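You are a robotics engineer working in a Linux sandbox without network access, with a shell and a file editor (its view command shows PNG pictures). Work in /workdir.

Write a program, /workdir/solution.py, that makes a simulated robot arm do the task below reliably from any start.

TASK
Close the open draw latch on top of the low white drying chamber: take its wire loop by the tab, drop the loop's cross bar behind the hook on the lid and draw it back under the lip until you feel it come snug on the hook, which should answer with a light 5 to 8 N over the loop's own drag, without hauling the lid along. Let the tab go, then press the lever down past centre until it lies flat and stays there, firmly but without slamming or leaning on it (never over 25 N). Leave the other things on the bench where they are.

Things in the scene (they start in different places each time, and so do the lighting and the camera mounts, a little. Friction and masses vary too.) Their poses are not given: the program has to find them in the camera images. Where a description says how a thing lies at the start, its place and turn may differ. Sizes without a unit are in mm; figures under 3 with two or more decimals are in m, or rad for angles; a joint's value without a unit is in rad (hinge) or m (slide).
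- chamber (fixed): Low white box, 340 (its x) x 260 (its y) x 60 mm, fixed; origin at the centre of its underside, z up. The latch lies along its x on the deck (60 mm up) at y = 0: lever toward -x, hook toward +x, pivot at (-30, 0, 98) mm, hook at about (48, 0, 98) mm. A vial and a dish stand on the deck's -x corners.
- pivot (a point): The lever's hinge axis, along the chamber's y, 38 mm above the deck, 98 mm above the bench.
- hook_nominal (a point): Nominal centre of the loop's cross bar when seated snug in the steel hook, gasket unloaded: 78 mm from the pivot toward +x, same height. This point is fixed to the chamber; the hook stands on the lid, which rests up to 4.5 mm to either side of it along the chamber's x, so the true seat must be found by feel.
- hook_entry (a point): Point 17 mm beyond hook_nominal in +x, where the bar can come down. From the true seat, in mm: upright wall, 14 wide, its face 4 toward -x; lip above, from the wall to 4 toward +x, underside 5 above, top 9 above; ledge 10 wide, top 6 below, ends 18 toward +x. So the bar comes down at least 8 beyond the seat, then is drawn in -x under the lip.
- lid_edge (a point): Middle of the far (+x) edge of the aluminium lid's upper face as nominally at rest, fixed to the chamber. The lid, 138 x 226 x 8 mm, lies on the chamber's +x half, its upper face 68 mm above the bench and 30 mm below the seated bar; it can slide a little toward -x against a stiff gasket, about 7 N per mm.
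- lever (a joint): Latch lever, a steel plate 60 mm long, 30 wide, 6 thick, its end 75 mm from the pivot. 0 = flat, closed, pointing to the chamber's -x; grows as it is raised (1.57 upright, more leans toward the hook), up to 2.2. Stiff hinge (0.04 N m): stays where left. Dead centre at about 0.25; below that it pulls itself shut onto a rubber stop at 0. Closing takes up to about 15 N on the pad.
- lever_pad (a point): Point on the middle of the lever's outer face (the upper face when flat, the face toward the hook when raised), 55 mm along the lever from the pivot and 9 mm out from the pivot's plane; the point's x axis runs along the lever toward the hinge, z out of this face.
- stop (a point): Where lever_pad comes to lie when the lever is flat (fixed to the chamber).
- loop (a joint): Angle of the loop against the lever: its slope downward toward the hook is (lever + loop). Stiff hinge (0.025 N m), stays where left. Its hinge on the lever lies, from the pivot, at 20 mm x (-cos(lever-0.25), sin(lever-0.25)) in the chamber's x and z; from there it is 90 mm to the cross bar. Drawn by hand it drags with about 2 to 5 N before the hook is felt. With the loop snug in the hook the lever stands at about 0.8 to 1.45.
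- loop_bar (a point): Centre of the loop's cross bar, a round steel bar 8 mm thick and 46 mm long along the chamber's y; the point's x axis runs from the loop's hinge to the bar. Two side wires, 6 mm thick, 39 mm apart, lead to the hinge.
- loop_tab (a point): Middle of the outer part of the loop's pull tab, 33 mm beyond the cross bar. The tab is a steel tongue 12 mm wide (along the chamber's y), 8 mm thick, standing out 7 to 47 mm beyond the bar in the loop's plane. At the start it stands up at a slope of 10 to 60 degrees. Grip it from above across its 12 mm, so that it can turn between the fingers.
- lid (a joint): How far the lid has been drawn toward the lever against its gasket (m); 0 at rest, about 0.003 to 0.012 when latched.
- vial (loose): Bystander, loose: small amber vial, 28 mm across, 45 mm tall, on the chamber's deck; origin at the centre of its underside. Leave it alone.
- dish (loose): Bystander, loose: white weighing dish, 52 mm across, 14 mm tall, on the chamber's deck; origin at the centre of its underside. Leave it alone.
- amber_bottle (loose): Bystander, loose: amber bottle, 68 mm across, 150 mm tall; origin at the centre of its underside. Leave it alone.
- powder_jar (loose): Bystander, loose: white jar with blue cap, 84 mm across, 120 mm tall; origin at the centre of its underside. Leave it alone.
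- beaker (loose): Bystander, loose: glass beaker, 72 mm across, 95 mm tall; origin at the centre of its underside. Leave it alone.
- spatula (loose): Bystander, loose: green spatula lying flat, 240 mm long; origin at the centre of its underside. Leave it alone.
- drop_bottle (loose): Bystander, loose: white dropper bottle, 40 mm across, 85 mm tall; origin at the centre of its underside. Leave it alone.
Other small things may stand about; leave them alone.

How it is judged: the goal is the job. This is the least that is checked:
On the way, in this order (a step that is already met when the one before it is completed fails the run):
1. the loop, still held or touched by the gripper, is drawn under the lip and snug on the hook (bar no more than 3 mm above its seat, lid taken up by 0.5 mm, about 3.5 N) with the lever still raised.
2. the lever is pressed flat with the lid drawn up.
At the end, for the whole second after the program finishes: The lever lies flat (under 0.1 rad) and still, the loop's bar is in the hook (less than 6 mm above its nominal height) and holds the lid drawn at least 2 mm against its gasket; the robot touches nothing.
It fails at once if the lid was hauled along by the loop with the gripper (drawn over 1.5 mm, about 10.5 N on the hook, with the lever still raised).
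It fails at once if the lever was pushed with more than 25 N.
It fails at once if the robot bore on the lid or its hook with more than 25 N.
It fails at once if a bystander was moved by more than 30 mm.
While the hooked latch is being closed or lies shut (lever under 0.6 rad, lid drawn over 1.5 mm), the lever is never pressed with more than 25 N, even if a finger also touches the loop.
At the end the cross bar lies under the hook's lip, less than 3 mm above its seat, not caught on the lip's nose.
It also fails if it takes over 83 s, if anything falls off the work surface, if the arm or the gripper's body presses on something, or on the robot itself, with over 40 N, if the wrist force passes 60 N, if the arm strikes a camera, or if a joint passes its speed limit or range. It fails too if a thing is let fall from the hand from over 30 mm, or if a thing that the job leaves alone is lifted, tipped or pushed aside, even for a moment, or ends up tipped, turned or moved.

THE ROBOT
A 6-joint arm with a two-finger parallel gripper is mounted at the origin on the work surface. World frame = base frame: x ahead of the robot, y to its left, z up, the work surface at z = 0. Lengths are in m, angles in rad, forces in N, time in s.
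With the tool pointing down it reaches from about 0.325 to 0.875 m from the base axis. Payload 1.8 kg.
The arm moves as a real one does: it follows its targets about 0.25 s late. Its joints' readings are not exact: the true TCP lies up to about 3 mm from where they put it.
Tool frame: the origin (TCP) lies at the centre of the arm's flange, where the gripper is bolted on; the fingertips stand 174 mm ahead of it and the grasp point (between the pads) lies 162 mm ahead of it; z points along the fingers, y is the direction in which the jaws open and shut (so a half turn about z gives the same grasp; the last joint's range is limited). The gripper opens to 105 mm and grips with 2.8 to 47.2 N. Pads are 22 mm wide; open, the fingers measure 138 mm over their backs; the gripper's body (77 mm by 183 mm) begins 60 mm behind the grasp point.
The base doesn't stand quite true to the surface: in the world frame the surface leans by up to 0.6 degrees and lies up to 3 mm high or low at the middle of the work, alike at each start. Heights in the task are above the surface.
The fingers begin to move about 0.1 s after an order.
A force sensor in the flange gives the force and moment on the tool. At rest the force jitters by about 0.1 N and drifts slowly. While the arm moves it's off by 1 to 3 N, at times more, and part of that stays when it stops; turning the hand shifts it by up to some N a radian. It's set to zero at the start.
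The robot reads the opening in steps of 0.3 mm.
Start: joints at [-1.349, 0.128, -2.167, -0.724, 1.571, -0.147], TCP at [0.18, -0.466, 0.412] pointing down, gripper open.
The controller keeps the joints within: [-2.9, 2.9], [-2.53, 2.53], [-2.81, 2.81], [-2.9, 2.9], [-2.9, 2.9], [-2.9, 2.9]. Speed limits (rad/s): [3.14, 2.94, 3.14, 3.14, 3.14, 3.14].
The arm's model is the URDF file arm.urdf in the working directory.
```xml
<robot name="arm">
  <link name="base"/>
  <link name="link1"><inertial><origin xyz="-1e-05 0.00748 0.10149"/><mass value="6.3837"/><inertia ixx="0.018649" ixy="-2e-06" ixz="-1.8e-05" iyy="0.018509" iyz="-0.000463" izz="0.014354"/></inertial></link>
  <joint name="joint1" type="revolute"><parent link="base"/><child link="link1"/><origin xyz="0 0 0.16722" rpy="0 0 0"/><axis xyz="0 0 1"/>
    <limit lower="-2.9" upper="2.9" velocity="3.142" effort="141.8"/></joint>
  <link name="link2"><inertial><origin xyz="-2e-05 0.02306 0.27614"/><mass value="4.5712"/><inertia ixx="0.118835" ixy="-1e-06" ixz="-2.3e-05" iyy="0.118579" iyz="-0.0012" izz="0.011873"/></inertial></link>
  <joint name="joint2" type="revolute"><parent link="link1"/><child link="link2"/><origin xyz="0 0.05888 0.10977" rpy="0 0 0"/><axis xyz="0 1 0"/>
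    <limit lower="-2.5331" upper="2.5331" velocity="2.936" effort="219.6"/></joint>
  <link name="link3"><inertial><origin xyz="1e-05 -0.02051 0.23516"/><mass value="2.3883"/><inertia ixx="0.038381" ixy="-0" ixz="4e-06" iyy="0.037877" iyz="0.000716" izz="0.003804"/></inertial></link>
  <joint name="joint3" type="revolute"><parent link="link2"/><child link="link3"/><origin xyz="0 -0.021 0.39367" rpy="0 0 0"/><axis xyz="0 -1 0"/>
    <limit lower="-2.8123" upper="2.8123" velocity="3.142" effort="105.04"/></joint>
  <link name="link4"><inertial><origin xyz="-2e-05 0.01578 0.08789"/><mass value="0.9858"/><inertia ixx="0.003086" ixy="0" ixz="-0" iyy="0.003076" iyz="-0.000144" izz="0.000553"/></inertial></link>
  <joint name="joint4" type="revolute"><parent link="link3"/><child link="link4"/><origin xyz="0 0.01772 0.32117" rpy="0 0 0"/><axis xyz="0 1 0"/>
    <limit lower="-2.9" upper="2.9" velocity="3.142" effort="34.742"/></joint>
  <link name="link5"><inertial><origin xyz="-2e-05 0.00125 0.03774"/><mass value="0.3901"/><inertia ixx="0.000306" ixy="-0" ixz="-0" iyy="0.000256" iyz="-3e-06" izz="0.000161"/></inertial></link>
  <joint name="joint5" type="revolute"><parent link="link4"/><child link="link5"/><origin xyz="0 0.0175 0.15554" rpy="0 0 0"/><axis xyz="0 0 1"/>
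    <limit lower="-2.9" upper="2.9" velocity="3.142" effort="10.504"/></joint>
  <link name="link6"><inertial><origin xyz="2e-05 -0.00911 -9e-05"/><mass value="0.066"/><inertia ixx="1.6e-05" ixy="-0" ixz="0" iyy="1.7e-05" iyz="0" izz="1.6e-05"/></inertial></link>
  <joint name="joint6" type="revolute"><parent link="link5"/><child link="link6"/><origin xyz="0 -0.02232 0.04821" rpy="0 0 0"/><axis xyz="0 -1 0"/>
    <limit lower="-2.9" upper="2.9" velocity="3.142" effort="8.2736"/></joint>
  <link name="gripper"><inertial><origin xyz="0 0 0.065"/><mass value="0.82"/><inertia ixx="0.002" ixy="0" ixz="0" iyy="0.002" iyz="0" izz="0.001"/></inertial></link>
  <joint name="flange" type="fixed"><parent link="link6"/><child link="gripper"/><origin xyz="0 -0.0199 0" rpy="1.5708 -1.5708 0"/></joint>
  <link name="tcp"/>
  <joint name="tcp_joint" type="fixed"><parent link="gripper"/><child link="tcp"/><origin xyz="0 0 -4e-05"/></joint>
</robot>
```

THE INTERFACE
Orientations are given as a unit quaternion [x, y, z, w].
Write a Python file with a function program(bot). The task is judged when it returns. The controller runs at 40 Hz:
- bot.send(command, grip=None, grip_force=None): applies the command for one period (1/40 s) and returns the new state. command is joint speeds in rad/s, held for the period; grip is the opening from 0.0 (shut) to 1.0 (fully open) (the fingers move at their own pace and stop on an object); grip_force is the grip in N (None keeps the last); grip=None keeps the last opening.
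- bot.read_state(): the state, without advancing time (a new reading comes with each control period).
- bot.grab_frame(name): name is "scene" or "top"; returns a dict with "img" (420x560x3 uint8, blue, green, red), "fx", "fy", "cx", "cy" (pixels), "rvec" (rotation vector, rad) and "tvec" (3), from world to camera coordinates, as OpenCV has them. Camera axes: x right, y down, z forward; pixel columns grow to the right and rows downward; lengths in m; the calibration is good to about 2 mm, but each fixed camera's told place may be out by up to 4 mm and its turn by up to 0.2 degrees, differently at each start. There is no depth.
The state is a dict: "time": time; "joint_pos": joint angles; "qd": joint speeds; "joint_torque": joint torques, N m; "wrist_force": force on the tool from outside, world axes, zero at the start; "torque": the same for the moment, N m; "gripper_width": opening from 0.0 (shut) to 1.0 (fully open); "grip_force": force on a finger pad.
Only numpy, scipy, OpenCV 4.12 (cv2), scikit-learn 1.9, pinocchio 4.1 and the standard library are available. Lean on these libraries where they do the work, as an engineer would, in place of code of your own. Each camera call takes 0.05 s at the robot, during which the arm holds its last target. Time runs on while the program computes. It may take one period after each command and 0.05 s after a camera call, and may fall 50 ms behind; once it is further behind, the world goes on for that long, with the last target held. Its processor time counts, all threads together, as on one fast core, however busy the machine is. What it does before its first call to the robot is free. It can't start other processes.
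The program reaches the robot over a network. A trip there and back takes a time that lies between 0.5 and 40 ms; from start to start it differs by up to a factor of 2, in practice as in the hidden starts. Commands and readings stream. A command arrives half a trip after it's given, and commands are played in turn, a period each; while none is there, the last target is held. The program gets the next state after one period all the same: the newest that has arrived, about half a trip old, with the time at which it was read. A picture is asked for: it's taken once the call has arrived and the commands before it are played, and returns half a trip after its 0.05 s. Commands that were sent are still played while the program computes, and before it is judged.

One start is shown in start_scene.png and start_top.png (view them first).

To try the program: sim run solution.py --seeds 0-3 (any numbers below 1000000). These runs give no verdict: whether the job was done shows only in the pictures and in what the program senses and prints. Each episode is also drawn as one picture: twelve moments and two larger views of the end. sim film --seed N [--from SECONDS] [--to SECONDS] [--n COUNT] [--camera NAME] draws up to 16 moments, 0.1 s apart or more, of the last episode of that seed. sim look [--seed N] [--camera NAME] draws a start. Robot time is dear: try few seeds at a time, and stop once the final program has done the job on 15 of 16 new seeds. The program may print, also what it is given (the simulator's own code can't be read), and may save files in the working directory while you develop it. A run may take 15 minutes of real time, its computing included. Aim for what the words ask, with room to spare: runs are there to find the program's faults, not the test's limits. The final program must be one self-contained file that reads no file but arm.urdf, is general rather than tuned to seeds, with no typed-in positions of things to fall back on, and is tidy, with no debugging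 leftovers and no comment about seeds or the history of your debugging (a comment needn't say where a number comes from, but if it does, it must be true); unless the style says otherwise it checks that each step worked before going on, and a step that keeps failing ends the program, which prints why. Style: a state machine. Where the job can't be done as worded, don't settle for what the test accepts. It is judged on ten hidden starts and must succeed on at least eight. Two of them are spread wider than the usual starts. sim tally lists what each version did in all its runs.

View /workdir/start_scene.png

View /workdir/start_top.png

```bash
cd /workdir; ls -la; sim --help; cat arm.urdf | head -50; nproc; python3 -V
```

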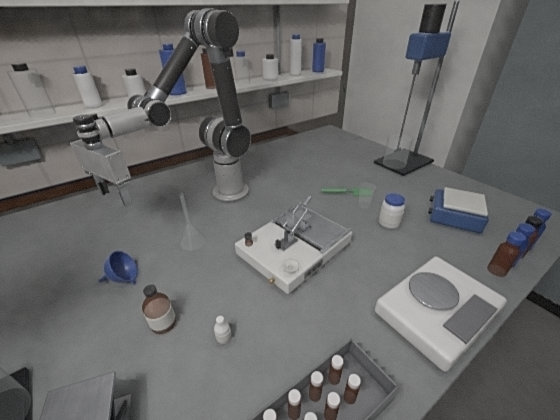

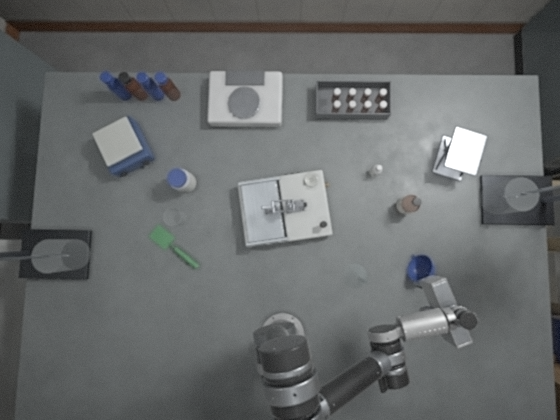

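```text
total 620
drwxr-xr-x  3 agent agent   4096 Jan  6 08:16 .
drwxr-xr-x 23 root  root    4096 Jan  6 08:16 ..
-rw-r--r--  1 agent agent   3050 Jan  1  1970 arm.urdf
drwxr-xr-x  2 agent agent   4096 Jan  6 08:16 pics
-rw-r--r--  1 agent agent 321146 Jan  1  1970 start_scene.png
-rw-r--r--  1 agent agent 291019 Jan  1  1970 start_top.png
usage: sim [-h] {run,look,film,tally} ...

positional arguments:
  {run,look,film,tally}

options:
  -h, --help            show this help message and exit
<robot name="arm">
  <link name="base"/>
  <link name="link1"><inertial><origin xyz="-1e-05 0.00748 0.10149"/><mass value="6.3837"/><inertia ixx="0.018649" ixy="-2e-06" ixz="-1.8e-05" iyy="0.018509" iyz="-0.000463" izz="0.014354"/></inertial></link>
  <joint name="joint1" type="revolute"><parent link="base"/><child link="link1"/><origin xyz="0 0 0.16722" rpy="0 0 0"/><axis xyz="0 0 1"/>
    <limit lower="-2.9" upper="2.9" velocity="3.142" effort="141.8"/></joint>
  <link name="link2"><inertial><origin xyz="-2e-05 0.02306 0.27614"/><mass value="4.5712"/><inertia ixx="0.118835" ixy="-1e-06" ixz="-2.3e-05" iyy="0.118579" iyz="-0.0012" izz="0.011873"/></inertial></link>
  <joint name="joint2" type="revolute"><parent link="link1"/><child link="link2"/><origin xyz="0 0.05888 0.10977" rpy="0 0 0"/><axis xyz="0 1 0"/>
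    <limit lower="-2.5331" upper="2.5331" velocity="2.936" effort="219.6"/></joint>
  <link name="link3"><inertial><origin xyz="1e-05 -0.02051 0.23516"/><mass value="2.3883"/><inertia ixx="0.038381" ixy="-0" ixz="4e-06" iyy="0.037877" iyz="0.000716" izz="0.003804"/></inertial></link>
  <joint name="joint3" type="revolute"><parent link="link2"/><child link="link3"/><origin xyz="0 -0.021 0.39367" rpy="0 0 0"/><axis xyz="0 -1 0"/>
    <limit lower="-2.8123" upper="2.8123" velocity="3.142" effort="105.04"/></joint>
  <link name="link4"><inertial><origin xyz="-2e-05 0.01578 0.08789"/><mass value="0.9858"/><inertia ixx="0.003086" ixy="0" ixz="-0" iyy="0.003076" iyz="-0.000144" izz="0.000553"/></inertial></link>
  <joint name="joint4" type="revolute"><parent link="link3"/><child link="link4"/><origin xyz="0 0.01772 0.32117" rpy="0 0 0"/><axis xyz="0 1 0"/>
    <limit lower="-2.9" upper="2.9" velocity="3.142" effort="34.742"/></joint>
  <link name="link5"><inertial><origin xyz="-2e-05 0.00125 0.03774"/><mass value="0.3901"/><inertia ixx="0.000306" ixy="-0" ixz="-0" iyy="0.000256" iyz="-3e-06" izz="0.000161"/></inertial></link>
  <joint name="joint5" type="revolute"><parent link="link4"/><child link="link5"/><origin xyz="0 0.0175 0.15554" rpy="0 0 0"/><axis xyz="0 0 1"/>
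    <limit lower="-2.9" upper="2.9" velocity="3.142" effort="10.504"/></joint>
  <link name="link6"><inertial><origin xyz="2e-05 -0.00911 -9e-05"/><mass value="0.066"/><inertia ixx="1.6e-05" ixy="-0" ixz="0" iyy="1.7e-05" iyz="0" izz="1.6e-05"/></inertial></link>
  <joint name="joint6" type="revolute"><parent link="link5"/><child link="link6"/><origin xyz="0 -0.02232 0.04821" rpy="0 0 0"/><axis xyz="0 -1 0"/>
    <limit lower="-2.9" upper="2.9" velocity="3.142" effort="8.2736"/></joint>
  <link name="gripper"><inertial><origin xyz="0 0 0.065"/><mass value="0.82"/><inertia ixx="0.002" ixy="0" ixz="0" iyy="0.002" iyz="0" izz="0.001"/></inertial></link>
  <joint name="flange" type="fixed"><parent link="link6"/><child link="gripper"/><origin xyz="0 -0.0199 0" rpy="1.5708 -1.5708 0"/></joint>
  <link name="tcp"/>
  <joint name="tcp_joint" type="fixed"><parent link="gripper"/><child link="tcp"/><origin xyz="0 0 -4e-05"/></joint>
</robot>4
Python 3.13.15
```

```bash
cd /workdir; for c in run look film tally; do sim $c --help; done; ls pics; python3 -c "
import cv2
for n,b in (('scene',(220,180,370,300)),('top',(220,155,350,260))):
    im=cv2.imread(f'start_{n}.png'); print(im.shape)
    c=im[b[1]:b[3],b[0]:b[2]]
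    cv2.imwrite(f'/tmp/z_{n}.png',cv2.resize(c,None,fx=8,fy=8,interpolation=cv2.INTER_CUBIC))
"; python3 -c "import matplotlib; print(matplotlib.__version__)"; pip list 2>/dev/null
```

View /tmp/z_scene.png

View /tmp/z_top.png

```text
usage: sim run [-h] [--seeds SEEDS] [--film] program

positional arguments:
  program

options:
  -h, --help     show this help message and exit
  --seeds SEEDS
  --film
usage: sim look [-h] [--seed SEED] [--camera CAMERA]

options:
  -h, --help       show this help message and exit
  --seed SEED
  --camera CAMERA
usage: sim film [-h] [--seed SEED] [--from START] [--to STOP] [--n N]
                [--camera CAMERA]

options:
  -h, --help       show this help message and exit
  --seed SEED
  --from START
  --to STOP
  --n N
  --camera CAMERA
usage: sim tally [-h] [program]

positional arguments:
  program

options:
  -h, --help  show this help message and exit
(420, 560, 3)
(420, 560, 3)
Traceback (most recent call last):
  File "<string>", line 1, in <module>
    import matplotlib; print(matplotlib.__version__)
    ^^^^^^^^^^^^^^^^^
ModuleNotFoundError: No module named 'matplotlib'
```

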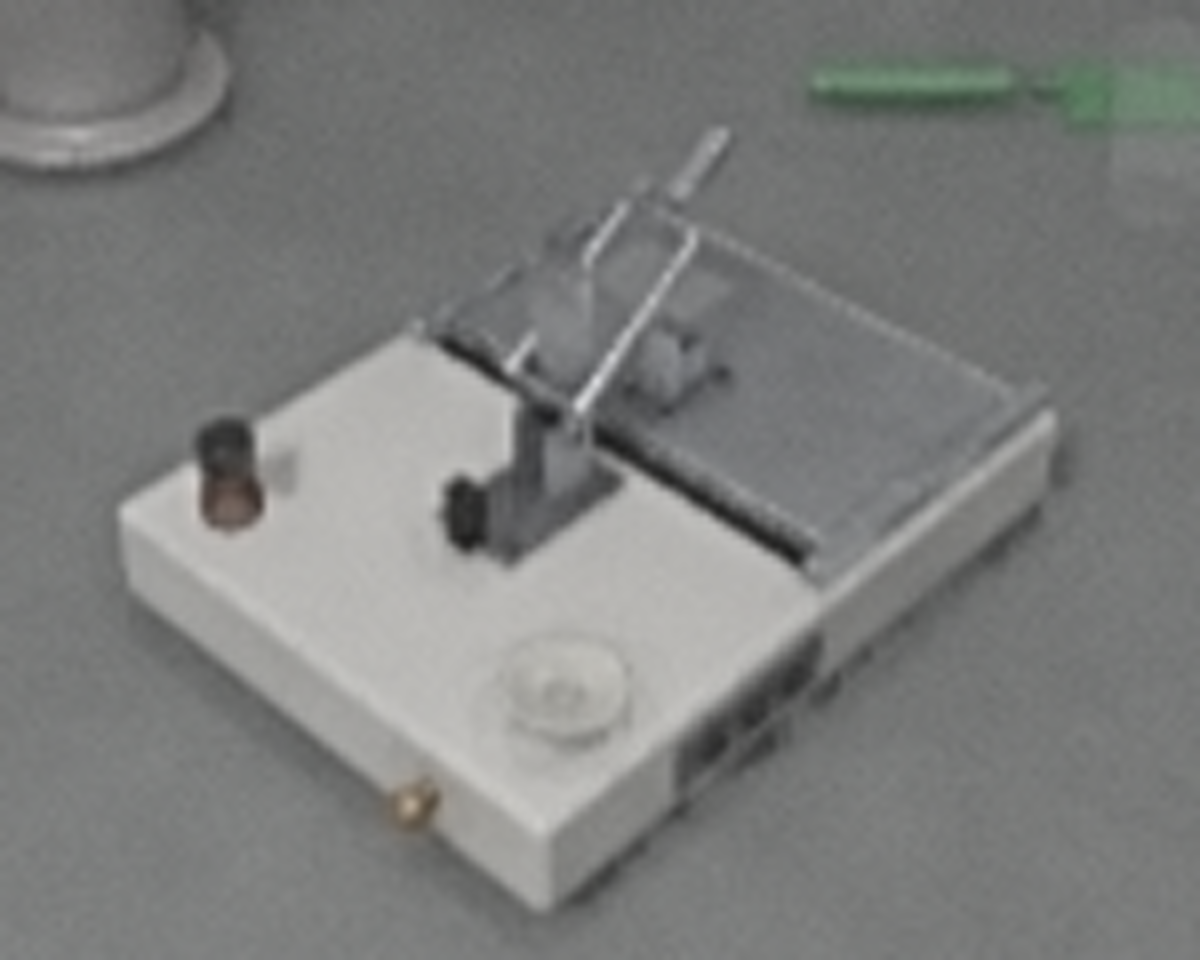

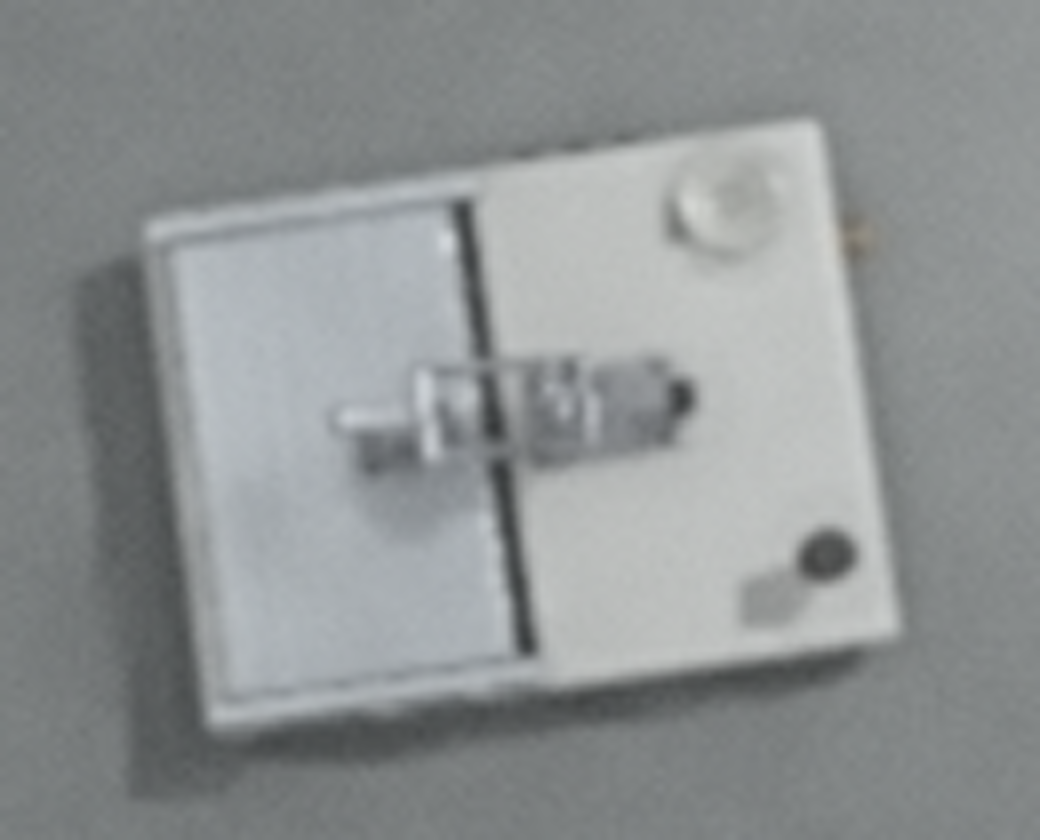

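```bash
cd /workdir; mkdir -p dev data; cat > dev/grab.py <<'E'
import pickle, time, os, numpy as np
def program(bot):
    fr={n:[bot.grab_frame(n) for _ in range(6)] for n in ('scene','top')}
    st=[bot.send(np.zeros(6)) for _ in range(5)]
    k=len(os.listdir('/workdir/data'))
    pickle.dump((fr,st),open(f'/workdir/data/g{k:03d}.pkl','wb'))
    print(k, st[-1]); 
    for n in fr: print(n,{a:b for a,b in fr[n][0].items() if a!='img'})
E
time sim run dev/grab.py --seeds 0-3; ls data pics; sim look --seed 1; ls pics
```

```text
seed 0: ran (2.36 s)
  peaks (forces smoothed over 0.04 s; joint_speed as a share of its limit): {'wrist_N': 0.01, 'joint_speed': 0.0}
  printed:
    3 {'time': 1.0333, 'joint_pos': array([-1.34869894,  0.12881037, -2.16789209, -0.72374125,  1.57079783,
           -0.14669779]), 'qd': array([-0.00029742,  0.00055522, -0.00094035,  0.00135015, -0.00057333,
            0.00223059]), 'joint_torque': array([ 4.87628315e-02, -1.68628372e+01,  1.26574076e+01, -3.28280603e+00,
            5.09426017e-03, -7.67578785e-04]), 'wrist_force': array([ 0.08395367, -0.00778085,  0.07472894]), 'torque': array([ 0.00561536, -0.00380414, -0.01069094]), 'grip_force': 0.0, 'gripper_width': 1.0000854214123007}
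    scene {'fx': 288.59375816072867, 'fy': 288.59375816072867, 'cx': 282.56705525769047, 'cy': 209.81486799750726, 'rvec': array([ 2.00188434,  1.03364351, -0.52218259]), 'tvec': array([-0.24691034, -0.12397166,  1.41040541])}
    top {'fx': 325.8017274332194, 'fy': 325.8017274332194, 'cx': 284.96431138107056, 'cy': 210.79612980260796, 'rvec': array([ 2.1969973 , -2.16941069,  0.08660195]), 'tvec': array([-0.02716089,  0.47756484,  1.2761928 ])}
seed 1: ran (2.28 s)
  peaks (forces smoothed over 0.04 s; joint_speed as a share of its limit): {'wrist_N': 0.01, 'joint_speed': 0.0}
  printed:
    1 {'time': 0.9667, 'joint_pos': array([-1.34870128,  0.12881198, -2.16788883, -0.72374413,  1.57079668,
           -0.14669936]), 'qd': array([ 9.12200183e-04,  3.24655307e-04,  2.06447827e-05, -5.60652547e-04,
           -5.53826280e-04,  1.68568052e-03]), 'joint_torque': array([ 4.90671544e-02, -1.68853145e+01,  1.26195008e+01, -3.26415467e+00,
            9.37297190e-03, -7.82919253e-03]), 'wrist_force': array([-0.07481328,  0.15330585,  0.03560525]), 'torque': array([-0.01056234,  0.01030028, -0.0121441 ]), 'grip_force': 0.0, 'gripper_width': 1.0000854214123007}
    scene {'fx': 288.59375816072867, 'fy': 288.59375816072867, 'cx': 282.56705525769047, 'cy': 209.81486799750726, 'rvec': array([ 2.05188228,  1.01807635, -0.51785153]), 'tvec': array([-0.26421256, -0.14914287,  1.3854782 ])}
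    top {'fx': 325.8017274332194, 'fy': 325.8017274332194, 'cx': 284.96431138107056, 'cy': 210.79612980260796, 'rvec': array([ 2.21134488, -2.17751348,  0.11897235]), 'tvec': array([-0.04234536,  0.48125711,  1.25774795])}
seed 2: ran (2.36 s)
  peaks (forces smoothed over 0.04 s; joint_speed as a share of its limit): {'wrist_N': 0.01, 'joint_speed': 0.0}
  printed:
    2 {'time': 1.0333, 'joint_pos': array([-1.34870261,  0.12881497, -2.16789062, -0.72374203,  1.57079648,
           -0.14669866]), 'qd': array([ 0.00138733, -0.00056727,  0.00185798,  0.00040678,  0.00039576,
           -0.00149015]), 'joint_torque': array([ 4.72377294e-02, -1.68718705e+01,  1.26502651e+01, -3.29070336e+00,
           -9.71662757e-03,  5.57324876e-03]), 'wrist_force': array([ 0.18947506,  0.03299449, -0.01573882]), 'torque': array([-0.00440345,  0.00198474,  0.00388432]), 'grip_force': 0.0, 'gripper_width': 1.0000854214123007}
    scene {'fx': 288.59375816072867, 'fy': 288.59375816072867, 'cx': 282.56705525769047, 'cy': 209.81486799750726, 'rvec': array([ 2.00563428,  1.01943376, -0.5048061 ]), 'tvec': array([-0.27678499, -0.10516833,  1.37428349])}
    top {'fx': 325.8017274332194, 'fy': 325.8017274332194, 'cx': 284.96431138107056, 'cy': 210.79612980260796, 'rvec': array([ 2.17385817, -2.17014318,  0.04935902]), 'tvec': array([0.00644849, 0.46796036, 1.26163846])}
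seed 3: ran (2.24 s)
  peaks (forces smoothed over 0.04 s; joint_speed as a share of its limit): {'wrist_N': 0.01, 'joint_speed': 0.0}
  printed:
    0 {'time': 0.925, 'joint_pos': array([-1.34869972,  0.12881353, -2.16788686, -0.7237447 ,  1.57079856,
           -0.14669812]), 'qd': array([-0.00157707, -0.00089646,  0.00077803, -0.00016114, -0.00055988,
           -0.00046022]), 'joint_torque': array([ 6.68257395e-02, -1.68817243e+01,  1.26383090e+01, -3.28272390e+00,
            2.63351634e-03,  6.76463664e-03]), 'wrist_force': array([-0.04573817,  0.02125243,  0.02787289]), 'torque': array([-0.00491291,  0.00865642,  0.00472339]), 'grip_force': 0.0, 'gripper_width': 1.0000854214123007}
    scene {'fx': 288.59375816072867, 'fy': 288.59375816072867, 'cx': 282.56705525769047, 'cy': 209.81486799750726, 'rvec': array([ 2.00201721,  1.03318508, -0.53348481]), 'tvec': array([-0.2501409 , -0.10900384,  1.39270075])}
    top {'fx': 325.8017274332194, 'fy': 325.8017274332194, 'cx': 284.96431138107056, 'cy': 210.79612980260796, 'rvec': array([ 2.21727395, -2.18468024,  0.03720034]), 'tvec': array([-0.03208772,  0.45380205,  1.30919365])}
seed 0 drawn, picture: /workdir/pics/film_4_0.png
seed 1 drawn, picture: /workdir/pics/film_4_1.png
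seed 2 drawn, picture: /workdir/pics/film_4_2.png
seed 3 drawn, picture: /workdir/pics/film_4_3.png
4 run
data:
g000.pkl
g001.pkl
g002.pkl
g003.pkl

pics:
film_4_0.png
film_4_1.png
film_4_2.png
film_4_3.png
picture: /workdir/pics/look_1.png
film_4_0.png
film_4_1.png
film_4_2.png
film_4_3.png
look_1.png

real	0m16.582s
user	0m0.035s
sys	0m0.018s
```

View /workdir/pics/film_4_0.png

View /workdir/pics/look_1.png

```bash
cd /workdir; sim look --seed 1 --camera foo; sim film --seed 0 --camera foo
```

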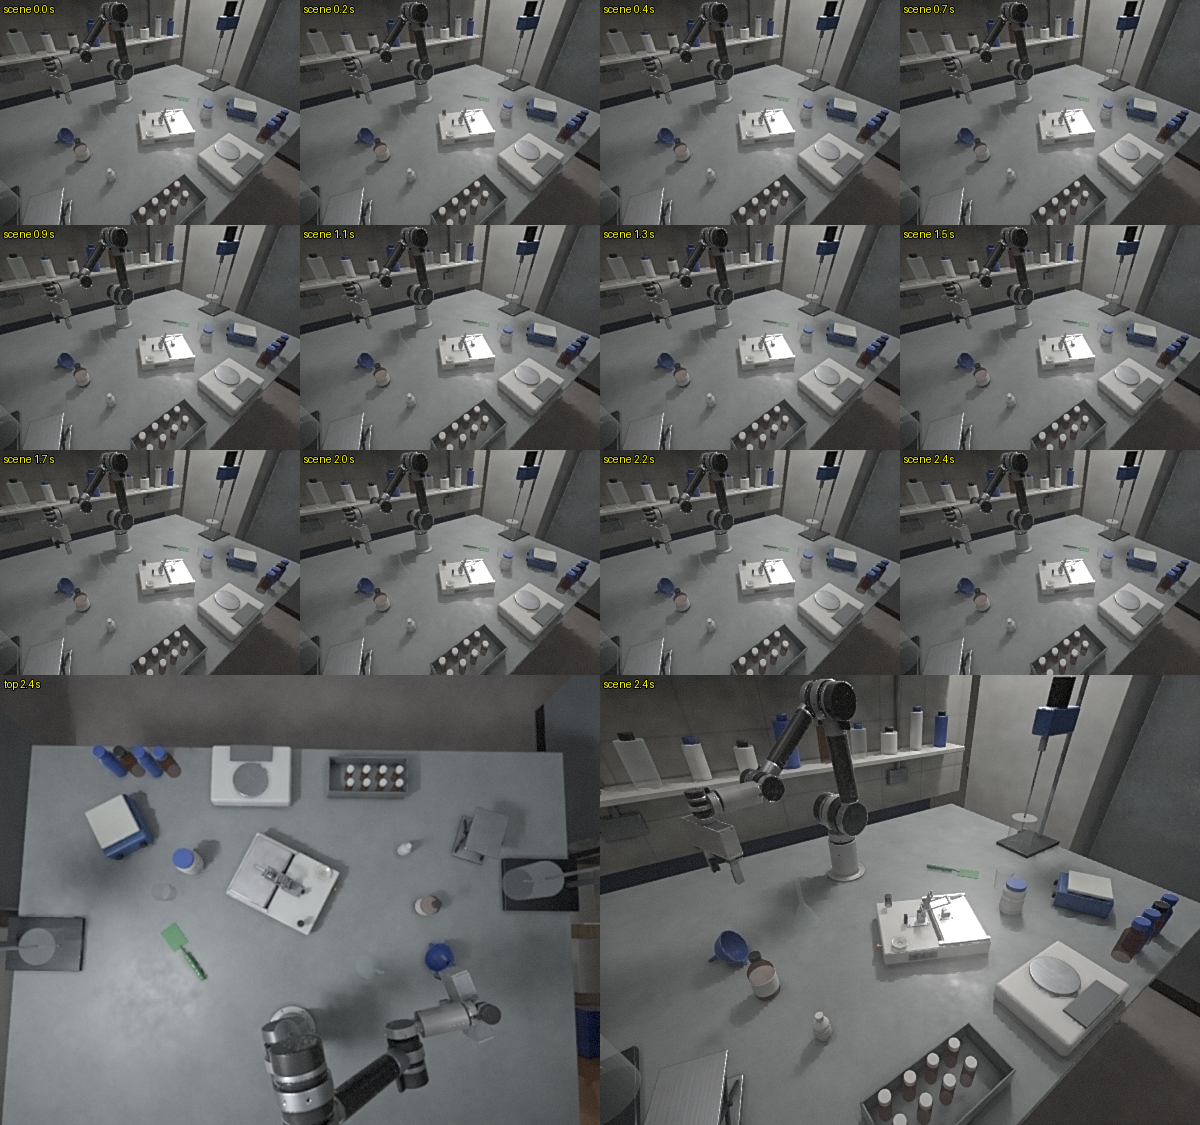

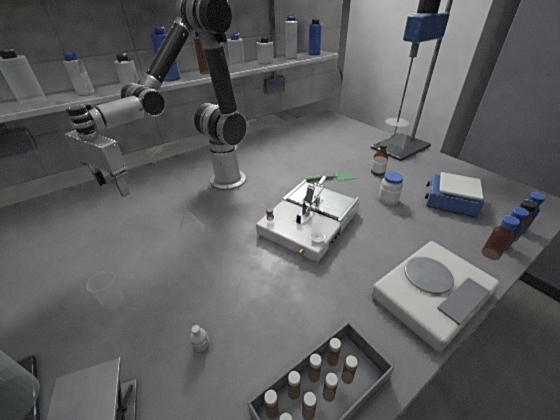

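```text
refused: cameras: scene, top
refused: cameras: scene, top
```

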